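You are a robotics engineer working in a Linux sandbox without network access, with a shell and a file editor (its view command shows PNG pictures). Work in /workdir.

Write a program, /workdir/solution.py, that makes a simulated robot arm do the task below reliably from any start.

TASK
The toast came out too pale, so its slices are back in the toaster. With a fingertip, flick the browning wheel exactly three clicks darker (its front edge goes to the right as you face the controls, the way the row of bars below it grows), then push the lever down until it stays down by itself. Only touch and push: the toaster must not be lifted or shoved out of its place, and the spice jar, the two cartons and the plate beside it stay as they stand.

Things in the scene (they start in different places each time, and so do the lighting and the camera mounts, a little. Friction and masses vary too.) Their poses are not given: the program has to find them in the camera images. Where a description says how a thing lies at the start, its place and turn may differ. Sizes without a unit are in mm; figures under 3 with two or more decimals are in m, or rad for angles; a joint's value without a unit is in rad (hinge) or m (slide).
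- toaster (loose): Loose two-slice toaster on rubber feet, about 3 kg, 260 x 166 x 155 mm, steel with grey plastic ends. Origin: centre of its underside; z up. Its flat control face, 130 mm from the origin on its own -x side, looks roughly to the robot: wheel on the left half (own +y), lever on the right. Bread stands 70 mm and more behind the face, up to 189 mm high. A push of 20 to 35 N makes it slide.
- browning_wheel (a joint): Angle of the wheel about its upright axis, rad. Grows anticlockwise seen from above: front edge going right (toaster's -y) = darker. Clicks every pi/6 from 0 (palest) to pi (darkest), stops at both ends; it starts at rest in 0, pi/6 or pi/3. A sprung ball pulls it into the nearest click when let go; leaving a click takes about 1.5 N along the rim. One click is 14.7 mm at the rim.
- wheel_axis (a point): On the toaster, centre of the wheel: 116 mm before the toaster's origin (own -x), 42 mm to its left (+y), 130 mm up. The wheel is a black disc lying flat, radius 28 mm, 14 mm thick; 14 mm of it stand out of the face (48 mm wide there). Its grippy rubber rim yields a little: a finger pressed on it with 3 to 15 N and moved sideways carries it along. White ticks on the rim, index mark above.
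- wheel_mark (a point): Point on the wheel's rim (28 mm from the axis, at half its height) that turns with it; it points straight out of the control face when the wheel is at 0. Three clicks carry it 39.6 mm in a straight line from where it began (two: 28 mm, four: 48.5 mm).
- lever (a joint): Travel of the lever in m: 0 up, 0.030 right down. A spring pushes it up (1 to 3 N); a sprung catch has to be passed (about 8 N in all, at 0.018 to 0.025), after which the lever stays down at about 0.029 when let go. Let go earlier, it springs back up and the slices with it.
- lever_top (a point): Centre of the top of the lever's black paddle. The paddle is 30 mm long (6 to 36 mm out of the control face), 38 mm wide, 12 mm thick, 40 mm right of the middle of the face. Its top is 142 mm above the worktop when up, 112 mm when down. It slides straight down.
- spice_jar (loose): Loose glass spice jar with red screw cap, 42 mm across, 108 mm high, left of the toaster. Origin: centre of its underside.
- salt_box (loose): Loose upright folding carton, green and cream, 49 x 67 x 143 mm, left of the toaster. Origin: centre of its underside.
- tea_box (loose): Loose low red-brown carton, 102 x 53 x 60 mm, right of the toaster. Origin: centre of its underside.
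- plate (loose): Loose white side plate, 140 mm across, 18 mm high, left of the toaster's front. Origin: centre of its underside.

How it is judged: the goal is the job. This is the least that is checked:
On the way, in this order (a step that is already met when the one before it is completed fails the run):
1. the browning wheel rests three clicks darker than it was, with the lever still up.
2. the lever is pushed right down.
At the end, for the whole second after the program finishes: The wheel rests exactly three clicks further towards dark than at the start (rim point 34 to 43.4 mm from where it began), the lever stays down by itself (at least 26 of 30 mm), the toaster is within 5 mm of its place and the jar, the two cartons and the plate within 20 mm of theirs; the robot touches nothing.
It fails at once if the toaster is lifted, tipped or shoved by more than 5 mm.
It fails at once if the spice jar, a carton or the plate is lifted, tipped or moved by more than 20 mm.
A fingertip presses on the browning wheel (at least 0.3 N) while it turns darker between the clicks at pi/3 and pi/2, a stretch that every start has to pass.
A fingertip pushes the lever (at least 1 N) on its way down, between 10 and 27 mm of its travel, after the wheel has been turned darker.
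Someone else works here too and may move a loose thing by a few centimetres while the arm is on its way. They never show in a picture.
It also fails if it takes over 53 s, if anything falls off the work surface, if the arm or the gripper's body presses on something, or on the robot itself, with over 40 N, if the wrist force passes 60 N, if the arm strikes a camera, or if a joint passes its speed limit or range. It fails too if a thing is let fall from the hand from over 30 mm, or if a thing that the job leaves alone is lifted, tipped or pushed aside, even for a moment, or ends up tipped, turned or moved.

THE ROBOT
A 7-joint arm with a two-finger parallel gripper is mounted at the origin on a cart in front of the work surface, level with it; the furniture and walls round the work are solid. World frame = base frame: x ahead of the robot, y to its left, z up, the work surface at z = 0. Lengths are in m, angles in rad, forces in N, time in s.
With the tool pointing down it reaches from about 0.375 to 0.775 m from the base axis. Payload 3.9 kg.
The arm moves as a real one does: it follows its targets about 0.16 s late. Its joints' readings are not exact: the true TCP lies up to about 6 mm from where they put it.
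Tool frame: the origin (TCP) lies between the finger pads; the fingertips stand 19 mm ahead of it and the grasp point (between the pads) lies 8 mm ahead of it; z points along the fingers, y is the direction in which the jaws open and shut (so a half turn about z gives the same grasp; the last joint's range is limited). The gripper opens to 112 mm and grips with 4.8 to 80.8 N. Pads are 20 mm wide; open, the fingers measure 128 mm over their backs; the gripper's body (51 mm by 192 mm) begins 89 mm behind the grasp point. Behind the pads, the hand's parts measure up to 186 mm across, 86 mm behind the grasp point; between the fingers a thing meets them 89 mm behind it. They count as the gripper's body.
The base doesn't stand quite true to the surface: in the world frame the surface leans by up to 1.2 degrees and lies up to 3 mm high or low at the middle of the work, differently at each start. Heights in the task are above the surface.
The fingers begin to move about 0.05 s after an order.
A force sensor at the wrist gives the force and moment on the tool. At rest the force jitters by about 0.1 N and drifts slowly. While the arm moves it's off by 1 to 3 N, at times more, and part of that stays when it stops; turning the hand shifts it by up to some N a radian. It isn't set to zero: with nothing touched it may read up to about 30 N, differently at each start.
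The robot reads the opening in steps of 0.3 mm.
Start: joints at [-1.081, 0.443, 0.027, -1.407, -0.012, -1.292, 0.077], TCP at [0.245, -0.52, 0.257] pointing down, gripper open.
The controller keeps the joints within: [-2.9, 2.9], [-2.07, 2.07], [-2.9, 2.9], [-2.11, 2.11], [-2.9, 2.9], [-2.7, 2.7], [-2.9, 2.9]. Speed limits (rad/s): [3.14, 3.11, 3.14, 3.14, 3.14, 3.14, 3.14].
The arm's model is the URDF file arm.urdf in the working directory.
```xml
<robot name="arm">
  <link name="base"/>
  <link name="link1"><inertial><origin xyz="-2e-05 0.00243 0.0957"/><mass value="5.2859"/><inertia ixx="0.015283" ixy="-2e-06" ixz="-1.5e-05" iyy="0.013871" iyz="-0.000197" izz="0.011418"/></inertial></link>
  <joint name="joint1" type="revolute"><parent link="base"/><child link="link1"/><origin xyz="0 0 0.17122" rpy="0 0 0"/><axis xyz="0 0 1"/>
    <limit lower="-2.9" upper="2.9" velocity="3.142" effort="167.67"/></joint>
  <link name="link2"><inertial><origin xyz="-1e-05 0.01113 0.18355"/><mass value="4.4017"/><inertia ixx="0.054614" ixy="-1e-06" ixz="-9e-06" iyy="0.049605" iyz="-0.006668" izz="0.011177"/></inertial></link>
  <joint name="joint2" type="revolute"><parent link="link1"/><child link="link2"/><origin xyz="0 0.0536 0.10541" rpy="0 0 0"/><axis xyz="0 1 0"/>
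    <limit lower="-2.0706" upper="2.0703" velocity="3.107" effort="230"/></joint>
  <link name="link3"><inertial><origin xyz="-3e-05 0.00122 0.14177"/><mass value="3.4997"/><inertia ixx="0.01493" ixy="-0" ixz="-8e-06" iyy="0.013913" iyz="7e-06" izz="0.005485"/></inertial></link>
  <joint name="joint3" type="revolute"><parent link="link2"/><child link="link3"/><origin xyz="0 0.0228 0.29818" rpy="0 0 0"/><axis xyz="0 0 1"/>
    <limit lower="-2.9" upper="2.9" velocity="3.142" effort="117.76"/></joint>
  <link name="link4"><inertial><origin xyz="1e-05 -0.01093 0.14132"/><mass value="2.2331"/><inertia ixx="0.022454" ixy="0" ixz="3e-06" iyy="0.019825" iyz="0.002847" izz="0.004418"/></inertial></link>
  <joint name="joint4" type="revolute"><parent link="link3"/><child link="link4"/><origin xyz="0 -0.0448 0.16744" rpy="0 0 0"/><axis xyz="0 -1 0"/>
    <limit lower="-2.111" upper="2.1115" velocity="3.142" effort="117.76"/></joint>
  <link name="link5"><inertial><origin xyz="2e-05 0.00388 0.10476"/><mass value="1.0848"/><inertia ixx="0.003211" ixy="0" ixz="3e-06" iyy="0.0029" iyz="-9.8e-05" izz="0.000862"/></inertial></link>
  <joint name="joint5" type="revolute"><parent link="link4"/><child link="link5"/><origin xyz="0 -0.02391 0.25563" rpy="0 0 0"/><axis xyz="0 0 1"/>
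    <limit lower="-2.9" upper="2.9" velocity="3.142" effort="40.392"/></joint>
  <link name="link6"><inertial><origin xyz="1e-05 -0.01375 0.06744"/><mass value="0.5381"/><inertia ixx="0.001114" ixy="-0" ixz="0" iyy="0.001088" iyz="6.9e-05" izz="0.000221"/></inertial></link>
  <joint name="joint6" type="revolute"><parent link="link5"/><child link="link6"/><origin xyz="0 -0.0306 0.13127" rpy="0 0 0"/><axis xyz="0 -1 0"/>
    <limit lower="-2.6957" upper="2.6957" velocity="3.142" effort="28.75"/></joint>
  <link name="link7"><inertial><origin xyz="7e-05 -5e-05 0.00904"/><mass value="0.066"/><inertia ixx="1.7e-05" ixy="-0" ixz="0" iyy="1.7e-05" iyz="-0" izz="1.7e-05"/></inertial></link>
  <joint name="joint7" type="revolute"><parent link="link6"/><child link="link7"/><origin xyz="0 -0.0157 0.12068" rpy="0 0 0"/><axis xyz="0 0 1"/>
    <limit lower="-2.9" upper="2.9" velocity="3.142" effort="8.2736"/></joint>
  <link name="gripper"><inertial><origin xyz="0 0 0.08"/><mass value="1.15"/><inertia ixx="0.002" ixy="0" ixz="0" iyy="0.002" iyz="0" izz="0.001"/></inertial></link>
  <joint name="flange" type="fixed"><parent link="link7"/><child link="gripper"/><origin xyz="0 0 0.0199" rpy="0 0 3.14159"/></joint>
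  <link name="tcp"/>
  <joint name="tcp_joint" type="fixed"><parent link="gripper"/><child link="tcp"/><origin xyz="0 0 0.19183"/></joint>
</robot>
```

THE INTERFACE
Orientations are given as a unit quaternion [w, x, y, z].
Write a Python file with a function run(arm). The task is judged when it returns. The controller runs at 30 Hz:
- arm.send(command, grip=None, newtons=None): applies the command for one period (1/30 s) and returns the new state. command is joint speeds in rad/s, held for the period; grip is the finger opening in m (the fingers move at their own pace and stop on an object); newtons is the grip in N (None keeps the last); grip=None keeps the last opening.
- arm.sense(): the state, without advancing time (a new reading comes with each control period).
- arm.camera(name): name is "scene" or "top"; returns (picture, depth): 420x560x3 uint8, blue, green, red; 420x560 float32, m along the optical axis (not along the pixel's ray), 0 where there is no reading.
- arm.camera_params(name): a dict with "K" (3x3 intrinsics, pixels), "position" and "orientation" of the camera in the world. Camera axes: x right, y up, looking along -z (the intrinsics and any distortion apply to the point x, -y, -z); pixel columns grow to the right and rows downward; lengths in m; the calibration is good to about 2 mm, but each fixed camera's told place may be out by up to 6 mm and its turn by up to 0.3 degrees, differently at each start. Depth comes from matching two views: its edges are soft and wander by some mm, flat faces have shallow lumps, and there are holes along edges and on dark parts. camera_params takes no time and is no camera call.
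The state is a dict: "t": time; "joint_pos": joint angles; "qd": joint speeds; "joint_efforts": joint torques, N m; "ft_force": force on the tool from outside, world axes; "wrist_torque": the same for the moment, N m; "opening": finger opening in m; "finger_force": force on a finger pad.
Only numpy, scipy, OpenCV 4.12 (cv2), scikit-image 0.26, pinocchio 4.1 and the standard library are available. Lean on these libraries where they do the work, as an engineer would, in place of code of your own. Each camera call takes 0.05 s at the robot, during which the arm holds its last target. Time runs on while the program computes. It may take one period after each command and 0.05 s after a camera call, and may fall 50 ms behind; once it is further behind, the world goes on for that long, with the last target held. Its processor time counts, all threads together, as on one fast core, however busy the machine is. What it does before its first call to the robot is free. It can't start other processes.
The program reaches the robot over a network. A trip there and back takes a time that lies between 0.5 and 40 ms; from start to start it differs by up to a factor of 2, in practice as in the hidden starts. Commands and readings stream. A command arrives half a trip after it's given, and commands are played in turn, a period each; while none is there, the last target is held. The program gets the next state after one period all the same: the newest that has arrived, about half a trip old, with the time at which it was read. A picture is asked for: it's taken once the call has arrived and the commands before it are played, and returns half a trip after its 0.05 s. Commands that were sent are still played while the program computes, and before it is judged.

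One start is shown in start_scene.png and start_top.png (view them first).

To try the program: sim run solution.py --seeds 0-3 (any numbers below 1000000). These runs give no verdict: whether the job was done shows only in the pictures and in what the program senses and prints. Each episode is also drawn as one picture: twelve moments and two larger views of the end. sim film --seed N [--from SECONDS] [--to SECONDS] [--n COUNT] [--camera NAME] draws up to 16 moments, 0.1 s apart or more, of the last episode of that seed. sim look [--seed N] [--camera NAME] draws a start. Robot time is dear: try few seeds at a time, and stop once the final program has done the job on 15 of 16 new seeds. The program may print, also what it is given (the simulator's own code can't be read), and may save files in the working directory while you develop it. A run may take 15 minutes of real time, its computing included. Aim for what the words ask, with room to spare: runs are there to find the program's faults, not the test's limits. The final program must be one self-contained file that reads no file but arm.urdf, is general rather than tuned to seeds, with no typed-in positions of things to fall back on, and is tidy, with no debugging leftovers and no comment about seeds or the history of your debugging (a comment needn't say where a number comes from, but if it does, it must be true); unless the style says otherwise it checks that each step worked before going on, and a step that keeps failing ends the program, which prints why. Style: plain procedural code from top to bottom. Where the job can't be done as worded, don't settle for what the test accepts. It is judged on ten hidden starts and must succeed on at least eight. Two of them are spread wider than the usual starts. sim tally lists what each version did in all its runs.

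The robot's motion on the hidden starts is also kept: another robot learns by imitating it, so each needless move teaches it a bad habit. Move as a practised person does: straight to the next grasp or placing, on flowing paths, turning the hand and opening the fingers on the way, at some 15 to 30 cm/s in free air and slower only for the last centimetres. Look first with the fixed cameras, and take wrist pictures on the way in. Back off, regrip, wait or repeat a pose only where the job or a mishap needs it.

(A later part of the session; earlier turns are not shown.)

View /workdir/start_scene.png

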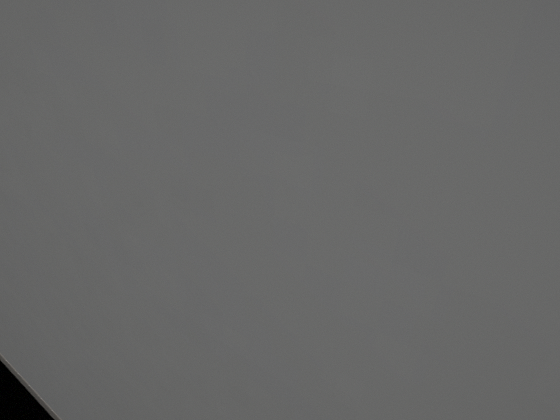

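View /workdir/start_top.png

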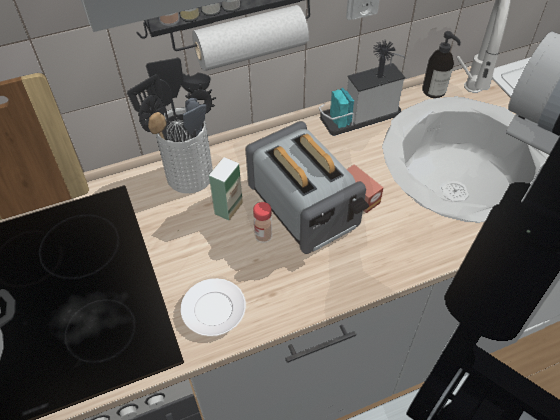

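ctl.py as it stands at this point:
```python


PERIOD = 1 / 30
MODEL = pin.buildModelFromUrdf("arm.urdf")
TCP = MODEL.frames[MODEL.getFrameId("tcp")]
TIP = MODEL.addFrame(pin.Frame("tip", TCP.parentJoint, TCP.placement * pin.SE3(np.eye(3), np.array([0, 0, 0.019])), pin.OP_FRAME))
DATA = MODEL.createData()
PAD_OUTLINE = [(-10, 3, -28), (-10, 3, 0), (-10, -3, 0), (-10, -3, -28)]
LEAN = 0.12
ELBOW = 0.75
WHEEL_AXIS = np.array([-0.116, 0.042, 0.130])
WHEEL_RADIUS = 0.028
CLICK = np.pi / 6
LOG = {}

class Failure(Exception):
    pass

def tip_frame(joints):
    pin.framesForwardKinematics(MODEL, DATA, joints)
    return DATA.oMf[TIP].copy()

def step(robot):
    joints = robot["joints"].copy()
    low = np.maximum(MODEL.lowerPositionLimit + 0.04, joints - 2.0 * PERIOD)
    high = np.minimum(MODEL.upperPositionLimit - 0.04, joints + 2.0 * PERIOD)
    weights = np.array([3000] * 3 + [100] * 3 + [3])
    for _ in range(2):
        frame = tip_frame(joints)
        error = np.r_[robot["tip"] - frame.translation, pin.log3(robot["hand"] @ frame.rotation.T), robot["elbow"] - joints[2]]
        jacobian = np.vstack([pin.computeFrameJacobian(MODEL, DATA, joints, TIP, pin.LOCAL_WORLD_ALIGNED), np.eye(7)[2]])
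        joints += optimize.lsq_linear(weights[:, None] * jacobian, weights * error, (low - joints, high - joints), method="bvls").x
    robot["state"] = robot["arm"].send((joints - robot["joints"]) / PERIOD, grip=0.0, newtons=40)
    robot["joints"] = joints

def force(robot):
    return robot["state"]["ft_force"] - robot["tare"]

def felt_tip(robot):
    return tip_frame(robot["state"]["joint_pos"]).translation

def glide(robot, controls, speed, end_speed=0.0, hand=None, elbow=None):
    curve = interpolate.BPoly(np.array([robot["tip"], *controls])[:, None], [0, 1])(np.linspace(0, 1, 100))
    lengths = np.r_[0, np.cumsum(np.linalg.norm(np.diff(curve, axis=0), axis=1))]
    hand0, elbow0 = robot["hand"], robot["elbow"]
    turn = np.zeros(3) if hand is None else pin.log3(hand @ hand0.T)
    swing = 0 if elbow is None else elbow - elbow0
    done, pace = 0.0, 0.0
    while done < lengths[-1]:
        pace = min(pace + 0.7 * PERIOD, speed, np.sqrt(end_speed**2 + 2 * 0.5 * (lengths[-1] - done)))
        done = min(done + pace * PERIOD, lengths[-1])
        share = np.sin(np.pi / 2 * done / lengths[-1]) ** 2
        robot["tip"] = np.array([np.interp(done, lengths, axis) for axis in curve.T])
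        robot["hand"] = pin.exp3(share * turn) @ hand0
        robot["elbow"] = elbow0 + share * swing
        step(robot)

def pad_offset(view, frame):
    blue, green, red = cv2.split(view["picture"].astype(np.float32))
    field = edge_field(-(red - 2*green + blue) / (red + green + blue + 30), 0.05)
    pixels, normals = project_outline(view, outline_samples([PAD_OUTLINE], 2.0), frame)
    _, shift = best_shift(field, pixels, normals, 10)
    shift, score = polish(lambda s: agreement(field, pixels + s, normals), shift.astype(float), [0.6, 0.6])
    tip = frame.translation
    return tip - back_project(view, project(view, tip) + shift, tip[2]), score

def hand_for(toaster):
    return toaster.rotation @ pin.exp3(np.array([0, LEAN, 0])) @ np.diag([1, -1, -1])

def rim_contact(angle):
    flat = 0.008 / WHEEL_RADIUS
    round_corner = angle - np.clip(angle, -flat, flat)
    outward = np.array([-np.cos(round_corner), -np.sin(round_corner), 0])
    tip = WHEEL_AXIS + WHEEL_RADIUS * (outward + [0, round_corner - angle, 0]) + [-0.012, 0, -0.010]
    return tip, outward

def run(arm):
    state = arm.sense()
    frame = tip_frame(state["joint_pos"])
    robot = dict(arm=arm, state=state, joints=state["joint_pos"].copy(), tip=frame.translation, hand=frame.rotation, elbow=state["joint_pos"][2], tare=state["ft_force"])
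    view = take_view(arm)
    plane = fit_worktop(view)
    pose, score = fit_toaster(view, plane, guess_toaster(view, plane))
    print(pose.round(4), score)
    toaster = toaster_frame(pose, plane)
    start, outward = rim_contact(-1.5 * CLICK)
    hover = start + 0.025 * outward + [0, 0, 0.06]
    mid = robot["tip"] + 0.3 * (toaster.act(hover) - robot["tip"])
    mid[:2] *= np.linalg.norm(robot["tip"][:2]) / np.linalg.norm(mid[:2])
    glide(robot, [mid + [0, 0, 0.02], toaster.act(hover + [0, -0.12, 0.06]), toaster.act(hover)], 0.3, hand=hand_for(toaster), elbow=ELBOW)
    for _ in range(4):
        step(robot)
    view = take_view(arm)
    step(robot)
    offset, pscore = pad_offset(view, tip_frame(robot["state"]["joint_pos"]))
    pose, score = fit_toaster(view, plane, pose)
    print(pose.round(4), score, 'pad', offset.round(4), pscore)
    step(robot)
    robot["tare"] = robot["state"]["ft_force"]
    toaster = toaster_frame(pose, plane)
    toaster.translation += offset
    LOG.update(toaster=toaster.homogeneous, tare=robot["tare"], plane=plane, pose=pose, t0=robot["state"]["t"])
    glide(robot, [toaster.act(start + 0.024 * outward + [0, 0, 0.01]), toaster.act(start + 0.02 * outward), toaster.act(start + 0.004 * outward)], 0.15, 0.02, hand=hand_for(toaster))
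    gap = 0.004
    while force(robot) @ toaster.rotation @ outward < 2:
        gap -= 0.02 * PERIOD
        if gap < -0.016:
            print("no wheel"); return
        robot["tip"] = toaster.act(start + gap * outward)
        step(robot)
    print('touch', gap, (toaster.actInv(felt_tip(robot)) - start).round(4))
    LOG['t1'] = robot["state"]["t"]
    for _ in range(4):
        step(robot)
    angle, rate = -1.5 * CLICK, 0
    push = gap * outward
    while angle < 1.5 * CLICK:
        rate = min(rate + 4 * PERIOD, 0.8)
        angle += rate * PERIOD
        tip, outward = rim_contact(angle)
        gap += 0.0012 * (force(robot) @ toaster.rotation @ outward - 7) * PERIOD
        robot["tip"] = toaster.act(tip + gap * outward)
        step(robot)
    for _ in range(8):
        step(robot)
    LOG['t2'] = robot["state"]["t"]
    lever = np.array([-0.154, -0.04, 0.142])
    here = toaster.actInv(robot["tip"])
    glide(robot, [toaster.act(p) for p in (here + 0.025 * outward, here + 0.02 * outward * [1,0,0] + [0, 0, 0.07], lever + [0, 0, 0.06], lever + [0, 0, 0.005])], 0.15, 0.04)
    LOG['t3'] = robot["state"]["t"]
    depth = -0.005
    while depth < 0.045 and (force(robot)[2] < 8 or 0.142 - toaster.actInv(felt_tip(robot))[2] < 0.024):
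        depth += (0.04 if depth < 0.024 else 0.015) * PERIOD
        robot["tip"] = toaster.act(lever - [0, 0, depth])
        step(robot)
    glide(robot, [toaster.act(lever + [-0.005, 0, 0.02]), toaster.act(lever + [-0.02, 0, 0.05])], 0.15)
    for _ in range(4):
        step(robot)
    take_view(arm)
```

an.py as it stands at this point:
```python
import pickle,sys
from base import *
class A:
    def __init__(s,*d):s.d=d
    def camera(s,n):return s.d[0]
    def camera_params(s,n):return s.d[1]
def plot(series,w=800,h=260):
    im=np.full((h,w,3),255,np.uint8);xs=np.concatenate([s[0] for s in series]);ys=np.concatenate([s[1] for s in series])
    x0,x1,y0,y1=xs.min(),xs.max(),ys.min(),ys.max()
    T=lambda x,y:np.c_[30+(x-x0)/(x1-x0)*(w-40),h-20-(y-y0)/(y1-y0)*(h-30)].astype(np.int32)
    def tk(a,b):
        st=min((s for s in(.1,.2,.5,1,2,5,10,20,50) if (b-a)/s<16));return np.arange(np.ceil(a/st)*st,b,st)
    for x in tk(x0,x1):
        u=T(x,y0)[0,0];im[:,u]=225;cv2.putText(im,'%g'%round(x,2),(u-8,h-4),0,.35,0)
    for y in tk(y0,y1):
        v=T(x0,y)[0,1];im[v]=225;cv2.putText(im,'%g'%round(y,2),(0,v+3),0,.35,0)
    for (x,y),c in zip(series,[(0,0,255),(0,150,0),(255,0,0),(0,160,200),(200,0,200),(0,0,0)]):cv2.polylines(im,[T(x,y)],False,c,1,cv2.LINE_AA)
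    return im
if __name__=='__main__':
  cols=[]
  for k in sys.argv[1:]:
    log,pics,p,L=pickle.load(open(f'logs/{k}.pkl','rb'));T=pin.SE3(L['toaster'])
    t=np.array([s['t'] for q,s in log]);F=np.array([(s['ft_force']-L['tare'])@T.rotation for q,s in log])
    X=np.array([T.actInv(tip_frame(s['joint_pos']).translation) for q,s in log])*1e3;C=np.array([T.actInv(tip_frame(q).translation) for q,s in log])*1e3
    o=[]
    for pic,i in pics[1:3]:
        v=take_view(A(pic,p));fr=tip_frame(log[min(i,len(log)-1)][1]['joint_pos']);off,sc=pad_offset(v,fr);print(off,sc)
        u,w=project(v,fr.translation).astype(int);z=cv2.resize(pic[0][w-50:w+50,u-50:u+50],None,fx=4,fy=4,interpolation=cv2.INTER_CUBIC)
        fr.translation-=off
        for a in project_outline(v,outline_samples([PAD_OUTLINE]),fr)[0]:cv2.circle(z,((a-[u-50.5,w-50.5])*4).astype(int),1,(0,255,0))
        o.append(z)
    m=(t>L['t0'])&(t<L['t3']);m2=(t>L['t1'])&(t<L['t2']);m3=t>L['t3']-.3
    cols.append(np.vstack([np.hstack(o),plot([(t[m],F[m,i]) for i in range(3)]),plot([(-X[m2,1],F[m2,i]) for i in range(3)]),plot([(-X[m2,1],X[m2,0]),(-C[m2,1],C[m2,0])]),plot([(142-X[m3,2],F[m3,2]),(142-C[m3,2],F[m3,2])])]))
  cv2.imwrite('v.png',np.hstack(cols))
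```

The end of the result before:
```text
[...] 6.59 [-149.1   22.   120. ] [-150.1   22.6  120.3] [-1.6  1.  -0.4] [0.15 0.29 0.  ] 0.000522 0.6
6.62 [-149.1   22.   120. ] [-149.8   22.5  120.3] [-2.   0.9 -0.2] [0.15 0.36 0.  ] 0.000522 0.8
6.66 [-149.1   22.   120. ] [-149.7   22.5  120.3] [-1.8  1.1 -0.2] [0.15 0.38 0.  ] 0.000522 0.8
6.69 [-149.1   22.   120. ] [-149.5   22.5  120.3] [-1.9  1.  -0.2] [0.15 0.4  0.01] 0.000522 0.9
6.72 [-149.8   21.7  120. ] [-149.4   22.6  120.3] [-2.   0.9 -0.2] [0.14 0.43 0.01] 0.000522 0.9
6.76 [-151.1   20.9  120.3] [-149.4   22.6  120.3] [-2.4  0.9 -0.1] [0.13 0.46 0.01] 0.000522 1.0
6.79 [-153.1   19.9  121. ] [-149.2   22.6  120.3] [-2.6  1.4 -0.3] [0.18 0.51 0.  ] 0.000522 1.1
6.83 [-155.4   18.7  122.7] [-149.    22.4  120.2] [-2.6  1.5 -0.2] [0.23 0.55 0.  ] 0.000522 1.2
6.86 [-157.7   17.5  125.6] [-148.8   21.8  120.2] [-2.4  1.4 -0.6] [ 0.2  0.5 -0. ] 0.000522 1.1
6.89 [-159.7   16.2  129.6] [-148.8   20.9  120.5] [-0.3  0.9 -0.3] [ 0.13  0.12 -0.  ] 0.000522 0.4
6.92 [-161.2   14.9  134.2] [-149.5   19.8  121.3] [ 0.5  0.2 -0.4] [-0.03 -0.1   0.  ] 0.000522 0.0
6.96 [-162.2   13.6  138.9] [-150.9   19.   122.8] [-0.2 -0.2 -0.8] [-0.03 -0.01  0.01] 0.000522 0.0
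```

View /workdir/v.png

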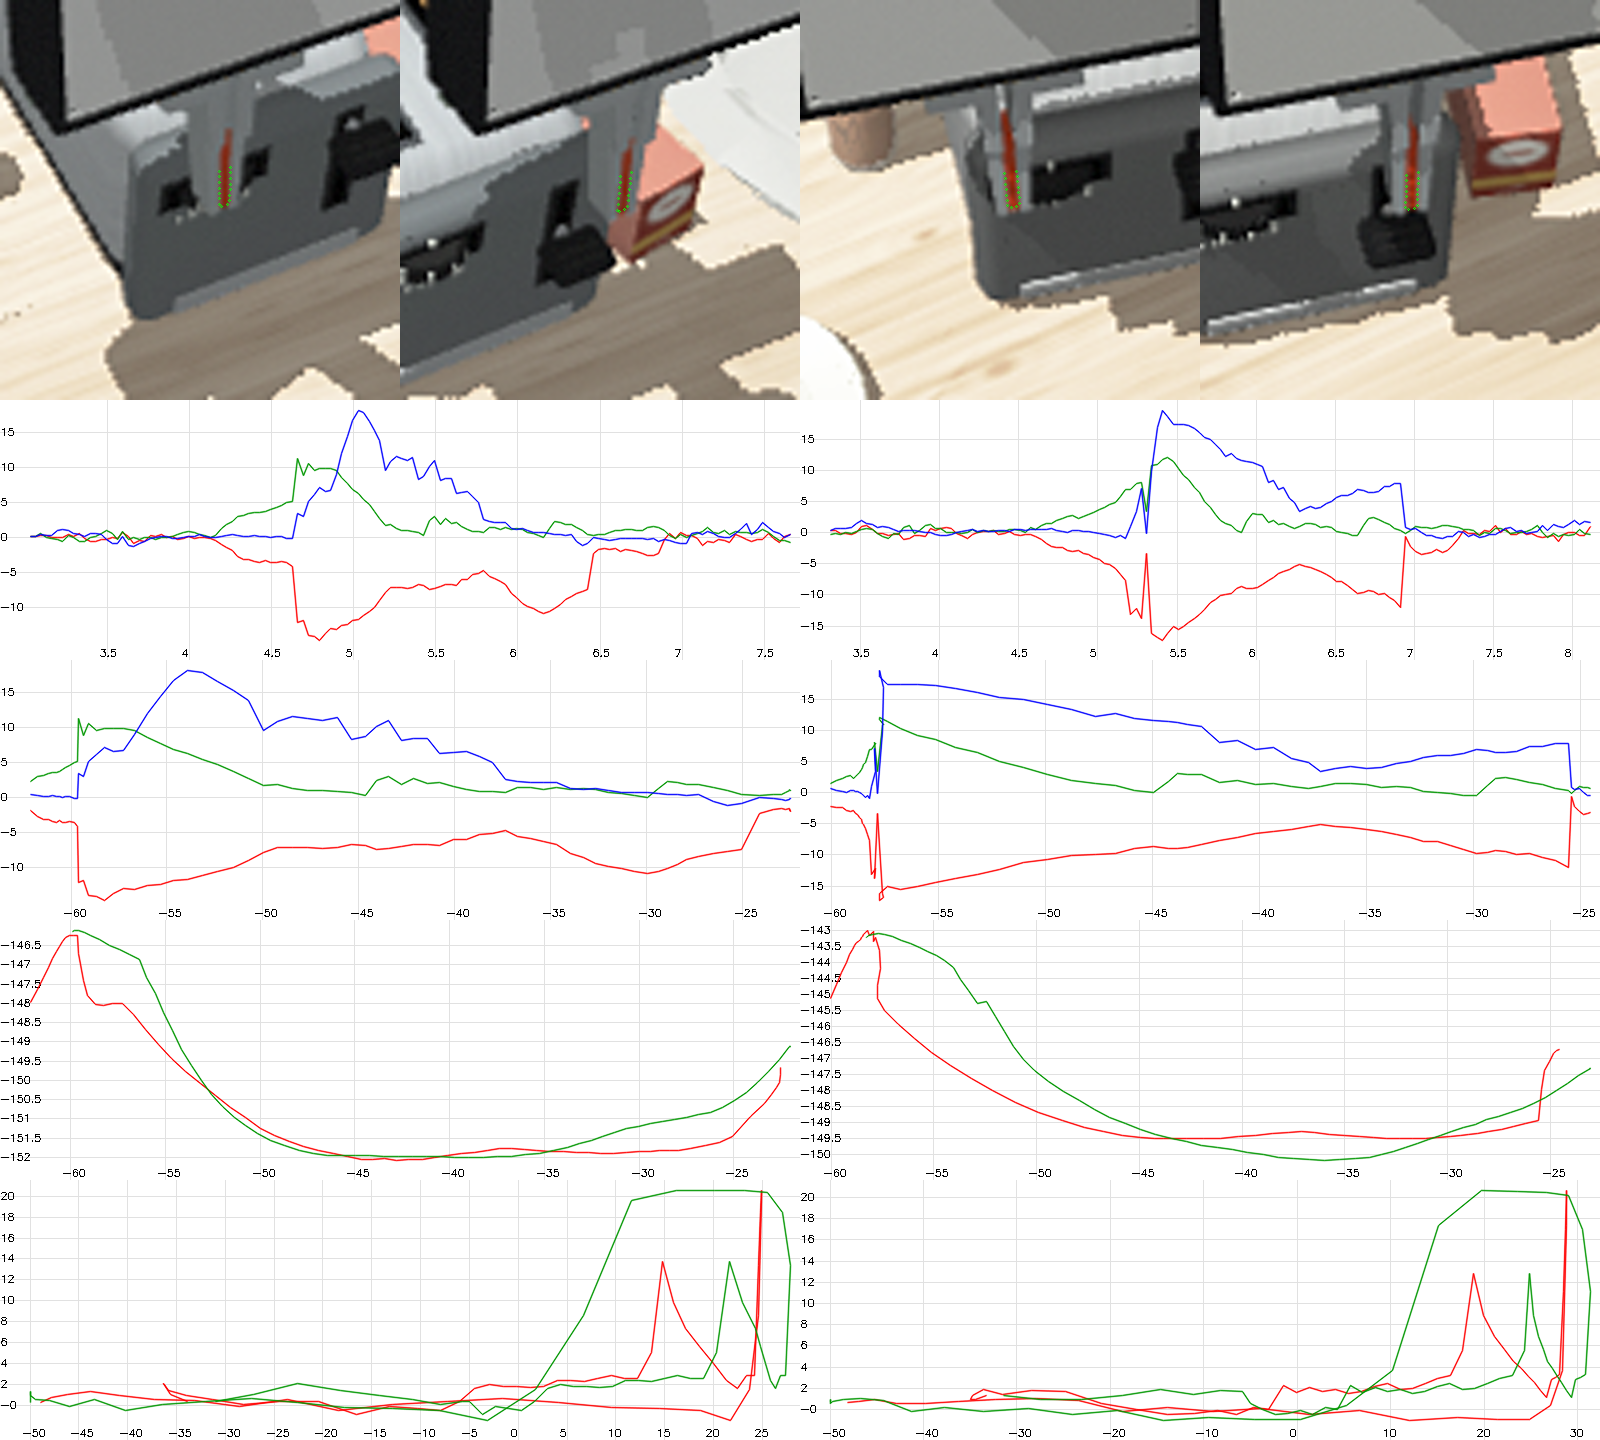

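```bash
cd /workdir; python3 - <<'E'
s=open('ctl.py').read()
s=s.replace('''def hand_for(toaster):
    return toaster.rotation @ pin.exp3(np.array([0, LEAN, 0])) @''','''def hand_for(toaster, turn=np.pi/2):
    return toaster.rotation @ pin.exp3(np.array([0, LEAN, 0])) @ pin.exp3(np.array([0, 0, turn])) @''')
s=s.replace('LEAN = 0.12','LEAN = 0.06').replace('flat = 0.008','flat = 0.010').replace('[-0.012, 0, -0.010]','[-0.009, 0, -0.010]')
s=s.replace('hand=hand_for(toaster), elbow','hand=hand_for(toaster, 0.25 - pose[2]), elbow')
s=s.replace('''    view = take_view(arm)
    step(robot)
    offset, pscore = pad_offset(view, tip_frame(robot["state"]["joint_pos"]))
''','''    before = robot["state"]
    view = take_view(arm)
    after = arm.sense()
    step(robot)
    for s in (before, after, robot["state"]): print(s["t"], tip_frame(s["joint_pos"]).translation.round(4))
    offset, pscore = pad_offset(view, tip_frame((before["joint_pos"] + after["joint_pos"]) / 2))
''')
s=s.replace('''0.15, 0.02, hand=hand_for(toaster))
    gap = 0.004''','''0.07, 0.02, hand=hand_for(toaster))
    gap = 0.008
    fs = []
    for _ in range(6):
        gap -= 0.02 * PERIOD
        robot["tip"] = toaster.act(start + gap * outward)
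        step(robot); fs.append(robot["state"]["ft_force"])
    robot["tare"] = LOG["tare"] = np.mean(fs[-3:], 0)
''').replace('start + 0.004 * outward','start + 0.008 * outward')
a=s.index("    for _ in range(4):\n        step(robot)\n    angle");b=s.index("    LOG['t2']")
s=s[:a]+'''    err = (toaster.actInv(felt_tip(robot)) - start) @ outward + 0.0014
    toaster.translation += toaster.rotation @ outward * err
    gap -= err
    print('err', err, gap)
    angle, rate = -1.5 * CLICK, 0
    while angle < 1.8 * CLICK:
        rate = min(rate + 3 * PERIOD, 0.8)
        angle += rate * PERIOD
        tip, outward = rim_contact(angle)
        gap += 0.001 * (force(robot) @ toaster.rotation @ outward - 5.5) * PERIOD
        robot["tip"] = toaster.act(tip + gap * outward)
        step(robot)
    for _ in range(8):
        step(robot)
'''+s[b:]
open('ctl.py','w').write(s)
E
cat vis.py ctl.py > base.py; cat base.py wrap.py > dev.py; sim run dev.py --seeds 0,2; python3 an.py 13402 15246
```

View /workdir/v.png

```text
seed 0: ran (11.48 s, 0.29 s of it while the program computed)
  peaks (forces smoothed over 0.04 s; joint_speed as a share of its limit): {'wrist_N': 21.38, 'joint_speed': 0.62}
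  printed:
    id 13402
    [ 0.6578 -0.0509  0.0054] 0.8631382403145366
    2.8 [0.4849 0.0176 0.1837]
    2.8583 [0.4848 0.0187 0.1825]
    2.8917 [0.4848 0.019  0.1821]
    [ 0.6579 -0.0527 -0.0069] 0.4374995469980737 pad [-0.003   0.0063  0.    ] 0.7517764318244288
    touch -0.004666666666666668 [0.0017 0.0013 0.0003]
    err 0.00039498852292688363 -0.005061655189593552
seed 2: ran (12.19 s, 0.17 s of it while the program computed)
  peaks (forces smoothed over 0.04 s; joint_speed as a share of its limit): {'wrist_N': 23.18, 'joint_speed': 0.52}
  printed:
    id 15246
    [ 0.6017  0.0366 -0.2312] 0.9092065899398942
    3.1417 [0.448  0.1436 0.1835]
    3.1917 [0.4485 0.1445 0.1829]
    3.225 [0.4487 0.1448 0.1826]
    [ 0.6015  0.0376 -0.2277] 0.4271803765706948 pad [-0.007   0.0055 -0.    ] 0.8075696154631731
    touch -0.008666666666666668 [ 0.0055 -0.002   0.0004]
    err -0.00443257615497997 -0.004234090511686698
seed 0 drawn, picture: /workdir/pics/film_30_0.png
seed 2 drawn, picture: /workdir/pics/film_30_2.png
2 run
[-0.00336587  0.00729666  0.        ] 0.7519553360150288
[-1.63221032e-03 -8.80885417e-03  5.55111512e-17] 0.31319164510599906
[-0.00690811  0.00636177  0.        ] 0.807818105819918
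[-0.01028262 -0.00947025  0.        ] 0.12150371862178518
```

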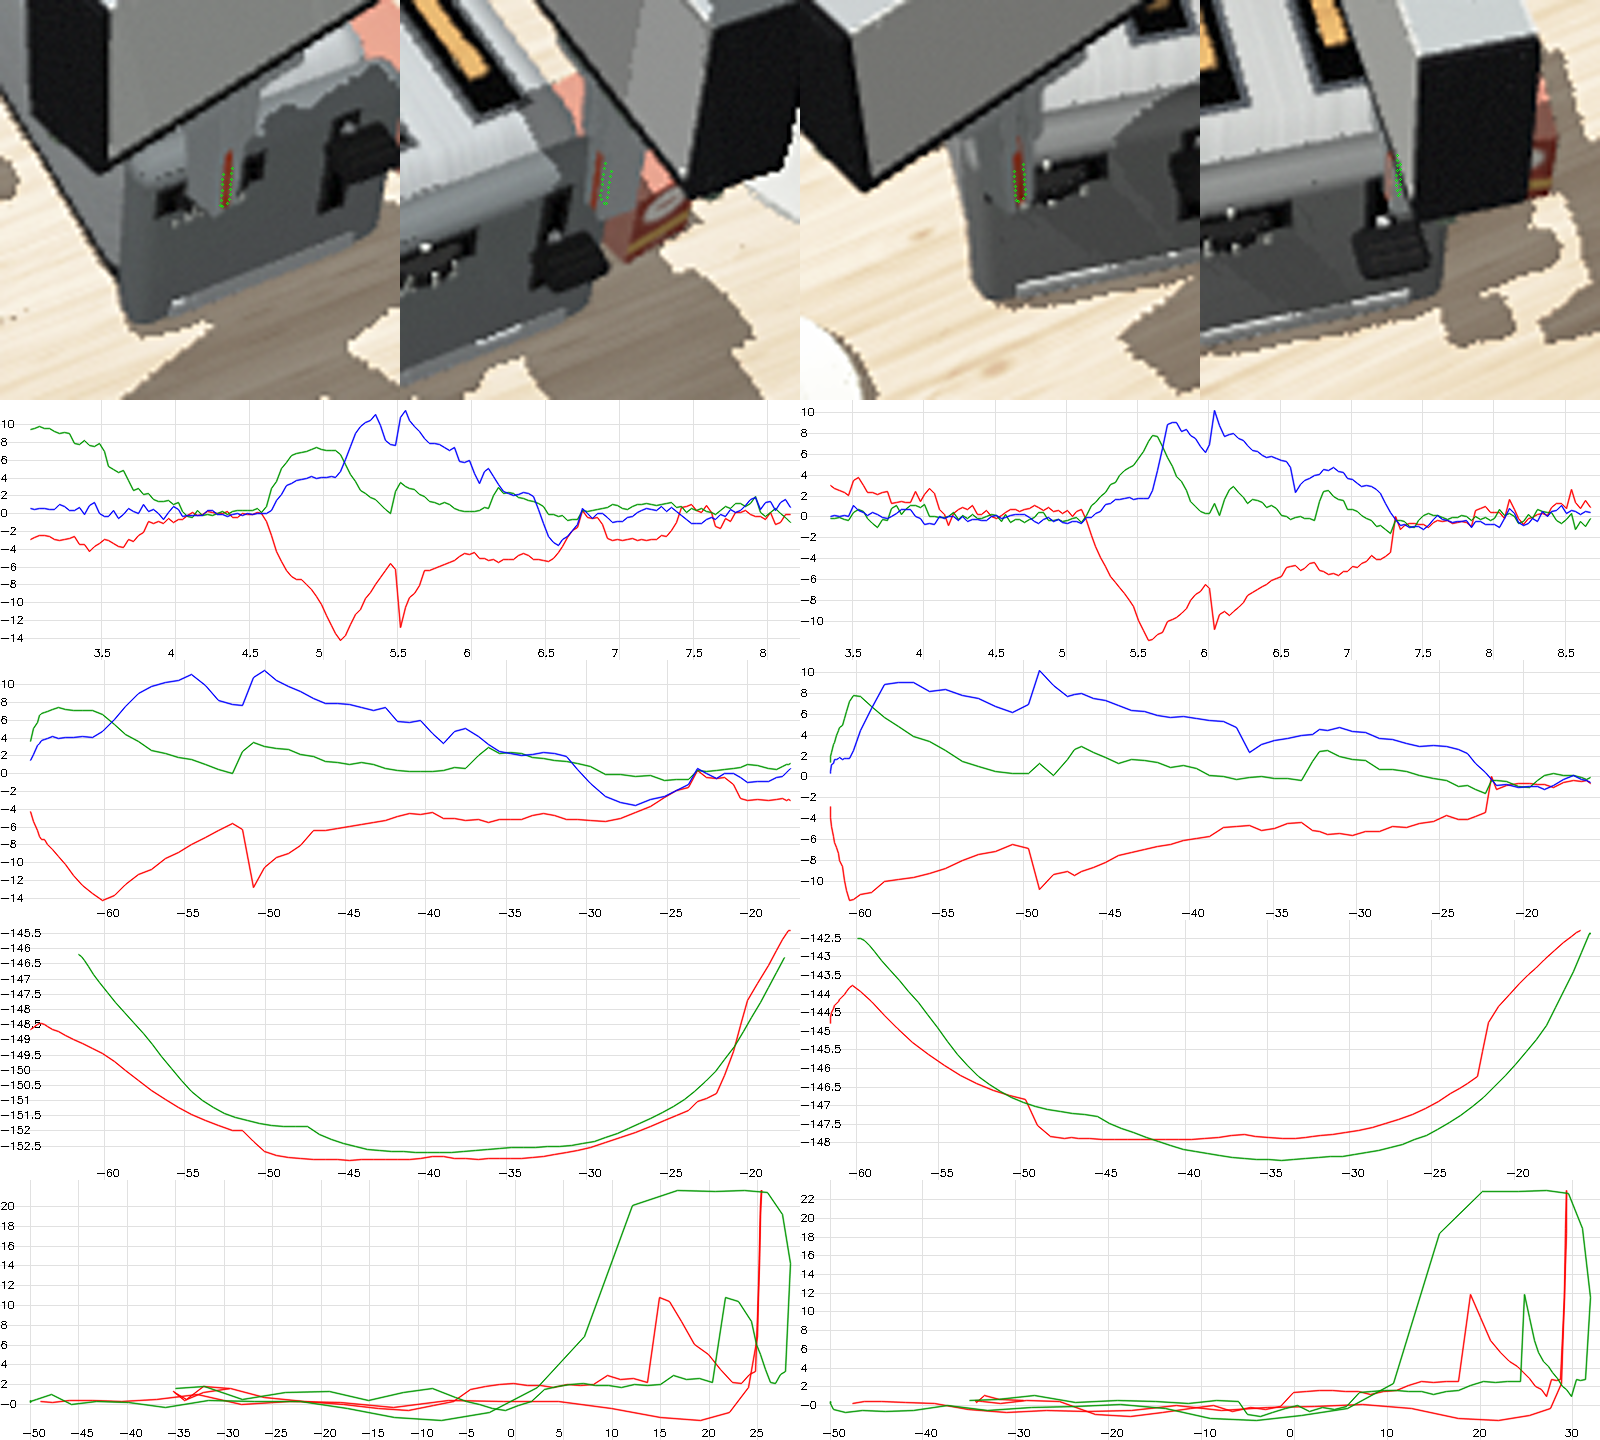

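```bash
cd /workdir; python3 - <<'E'
s=open('ctl.py').read()
s=s.replace('turn=np.pi/2','turn=0').replace('hand_for(toaster, 0.25 - pose[2])','hand_for(toaster)')
s=s.replace('flat = 0.010','flat = 0.008').replace('[-0.009, 0, -0.010]','[-0.010 - 0.017 * LEAN, 0, -0.010]')
s=s.replace('    for s in (before, after, robot["state"]): print(s["t"], tip_frame(s["joint_pos"]).translation.round(4))\n','')
s=s.replace('0.07, 0.02, hand','0.15, 0.02, hand')
s=s.replace('(-10, 3, 0), (-10, -3, 0)','(-10, 3, -3), (-10, -3, -3)')
s=s.replace("    gap -= err\n","    gap = -0.0025\n")
s=s.replace('-1.5 * CLICK','-1.65 * CLICK').replace('angle < 1.8 * CLICK','angle < 1.6 * CLICK').replace('rate + 3 * PERIOD, 0.8','rate + 2 * PERIOD, 0.65').replace('outward - 5.5','outward - 6').replace('gap += 0.001 *','gap += 0.0008 *')
s=s.replace('rim_contact(angle)\n        gap','rim_contact(angle)\n        gap')
open('ctl.py','w').write(s)
E
for L in 0.0 0.12 0.22; do sed -i "s/^LEAN = .*/LEAN = $L/" ctl.py; cat vis.py ctl.py > base.py; cat base.py wrap.py > dev.py; sim run dev.py --seeds 0 | grep -v -e drawn -e printed; cp logs/13402.pkl logs/L$L.pkl; done; sed -i 's/^def plot(series,w=800/def plot(series,w=660/; s/cols.append(np.vstack(\[np.hstack(o),/cols.append(np.vstack([cv2.resize(np.hstack(o),(660,330)),/' an.py; python3 an.py L0.0 L0.12 L0.22
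```

View /workdir/v.png

```text
seed 0: ran (11.76 s, 0.5 s of it while the program computed)
  peaks (forces smoothed over 0.04 s; joint_speed as a share of its limit): {'wrist_N': 26.63, 'joint_speed': 0.17}
    id 13402
    [ 0.6578 -0.0509  0.0054] 0.8631382403145366
    [ 0.6578 -0.0527 -0.0069] 0.35208978409426994 pad [-0.0002  0.0049  0.    ] 0.8099986005008311
    touch -0.0026666666666666674 [0.0005 0.0016 0.0004]
    err 0.0018481798298303825 -0.0025
1 run
seed 0: ran (11.38 s, 0.12 s of it while the program computed)
  peaks (forces smoothed over 0.04 s; joint_speed as a share of its limit): {'wrist_N': 29.12, 'joint_speed': 0.17}
    id 13402
    [ 0.6578 -0.0509  0.0054] 0.8631382403145366
    [ 0.6578 -0.0509  0.0054] 0.4352620038148978 pad [-0.0007  0.0054  0.    ] 0.8305440128209457
    touch -0.004000000000000001 [0.0013 0.0005 0.0003]
    err 0.0005903716716365671 -0.0025
1 run
seed 0: ran (11.37 s, 0.21 s of it while the program computed)
  peaks (forces smoothed over 0.04 s; joint_speed as a share of its limit): {'wrist_N': 24.65, 'joint_speed': 0.17}
    id 13402
    [ 0.6578 -0.0509  0.0054] 0.8631382403145366
    [ 0.6575 -0.0512  0.0013] 0.4361466462634331 pad [0.0003 0.0045 0.    ] 0.8407912725279177
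    touch -0.002000000000000001 [-0.      0.0022  0.0003]
    err 0.0026046581722278302 -0.0025
1 run
[-0.00099448  0.00602096  0.        ] 0.8101564191019776
[ 2.42603422e-04  4.11684211e-03 -5.55111512e-17] 0.771069753852252
[-1.27653295e-03  6.42000896e-03  2.77555756e-17] 0.8305236831714585
[ 9.26241455e-05  4.19107287e-03 -5.55111512e-17] 0.7855719144202458
[-1.46357953e-04  5.44536346e-03  2.77555756e-17] 0.8408365206469381
[1.59046253e-03 3.33383542e-03 2.77555756e-17] 0.8288280685938006
```

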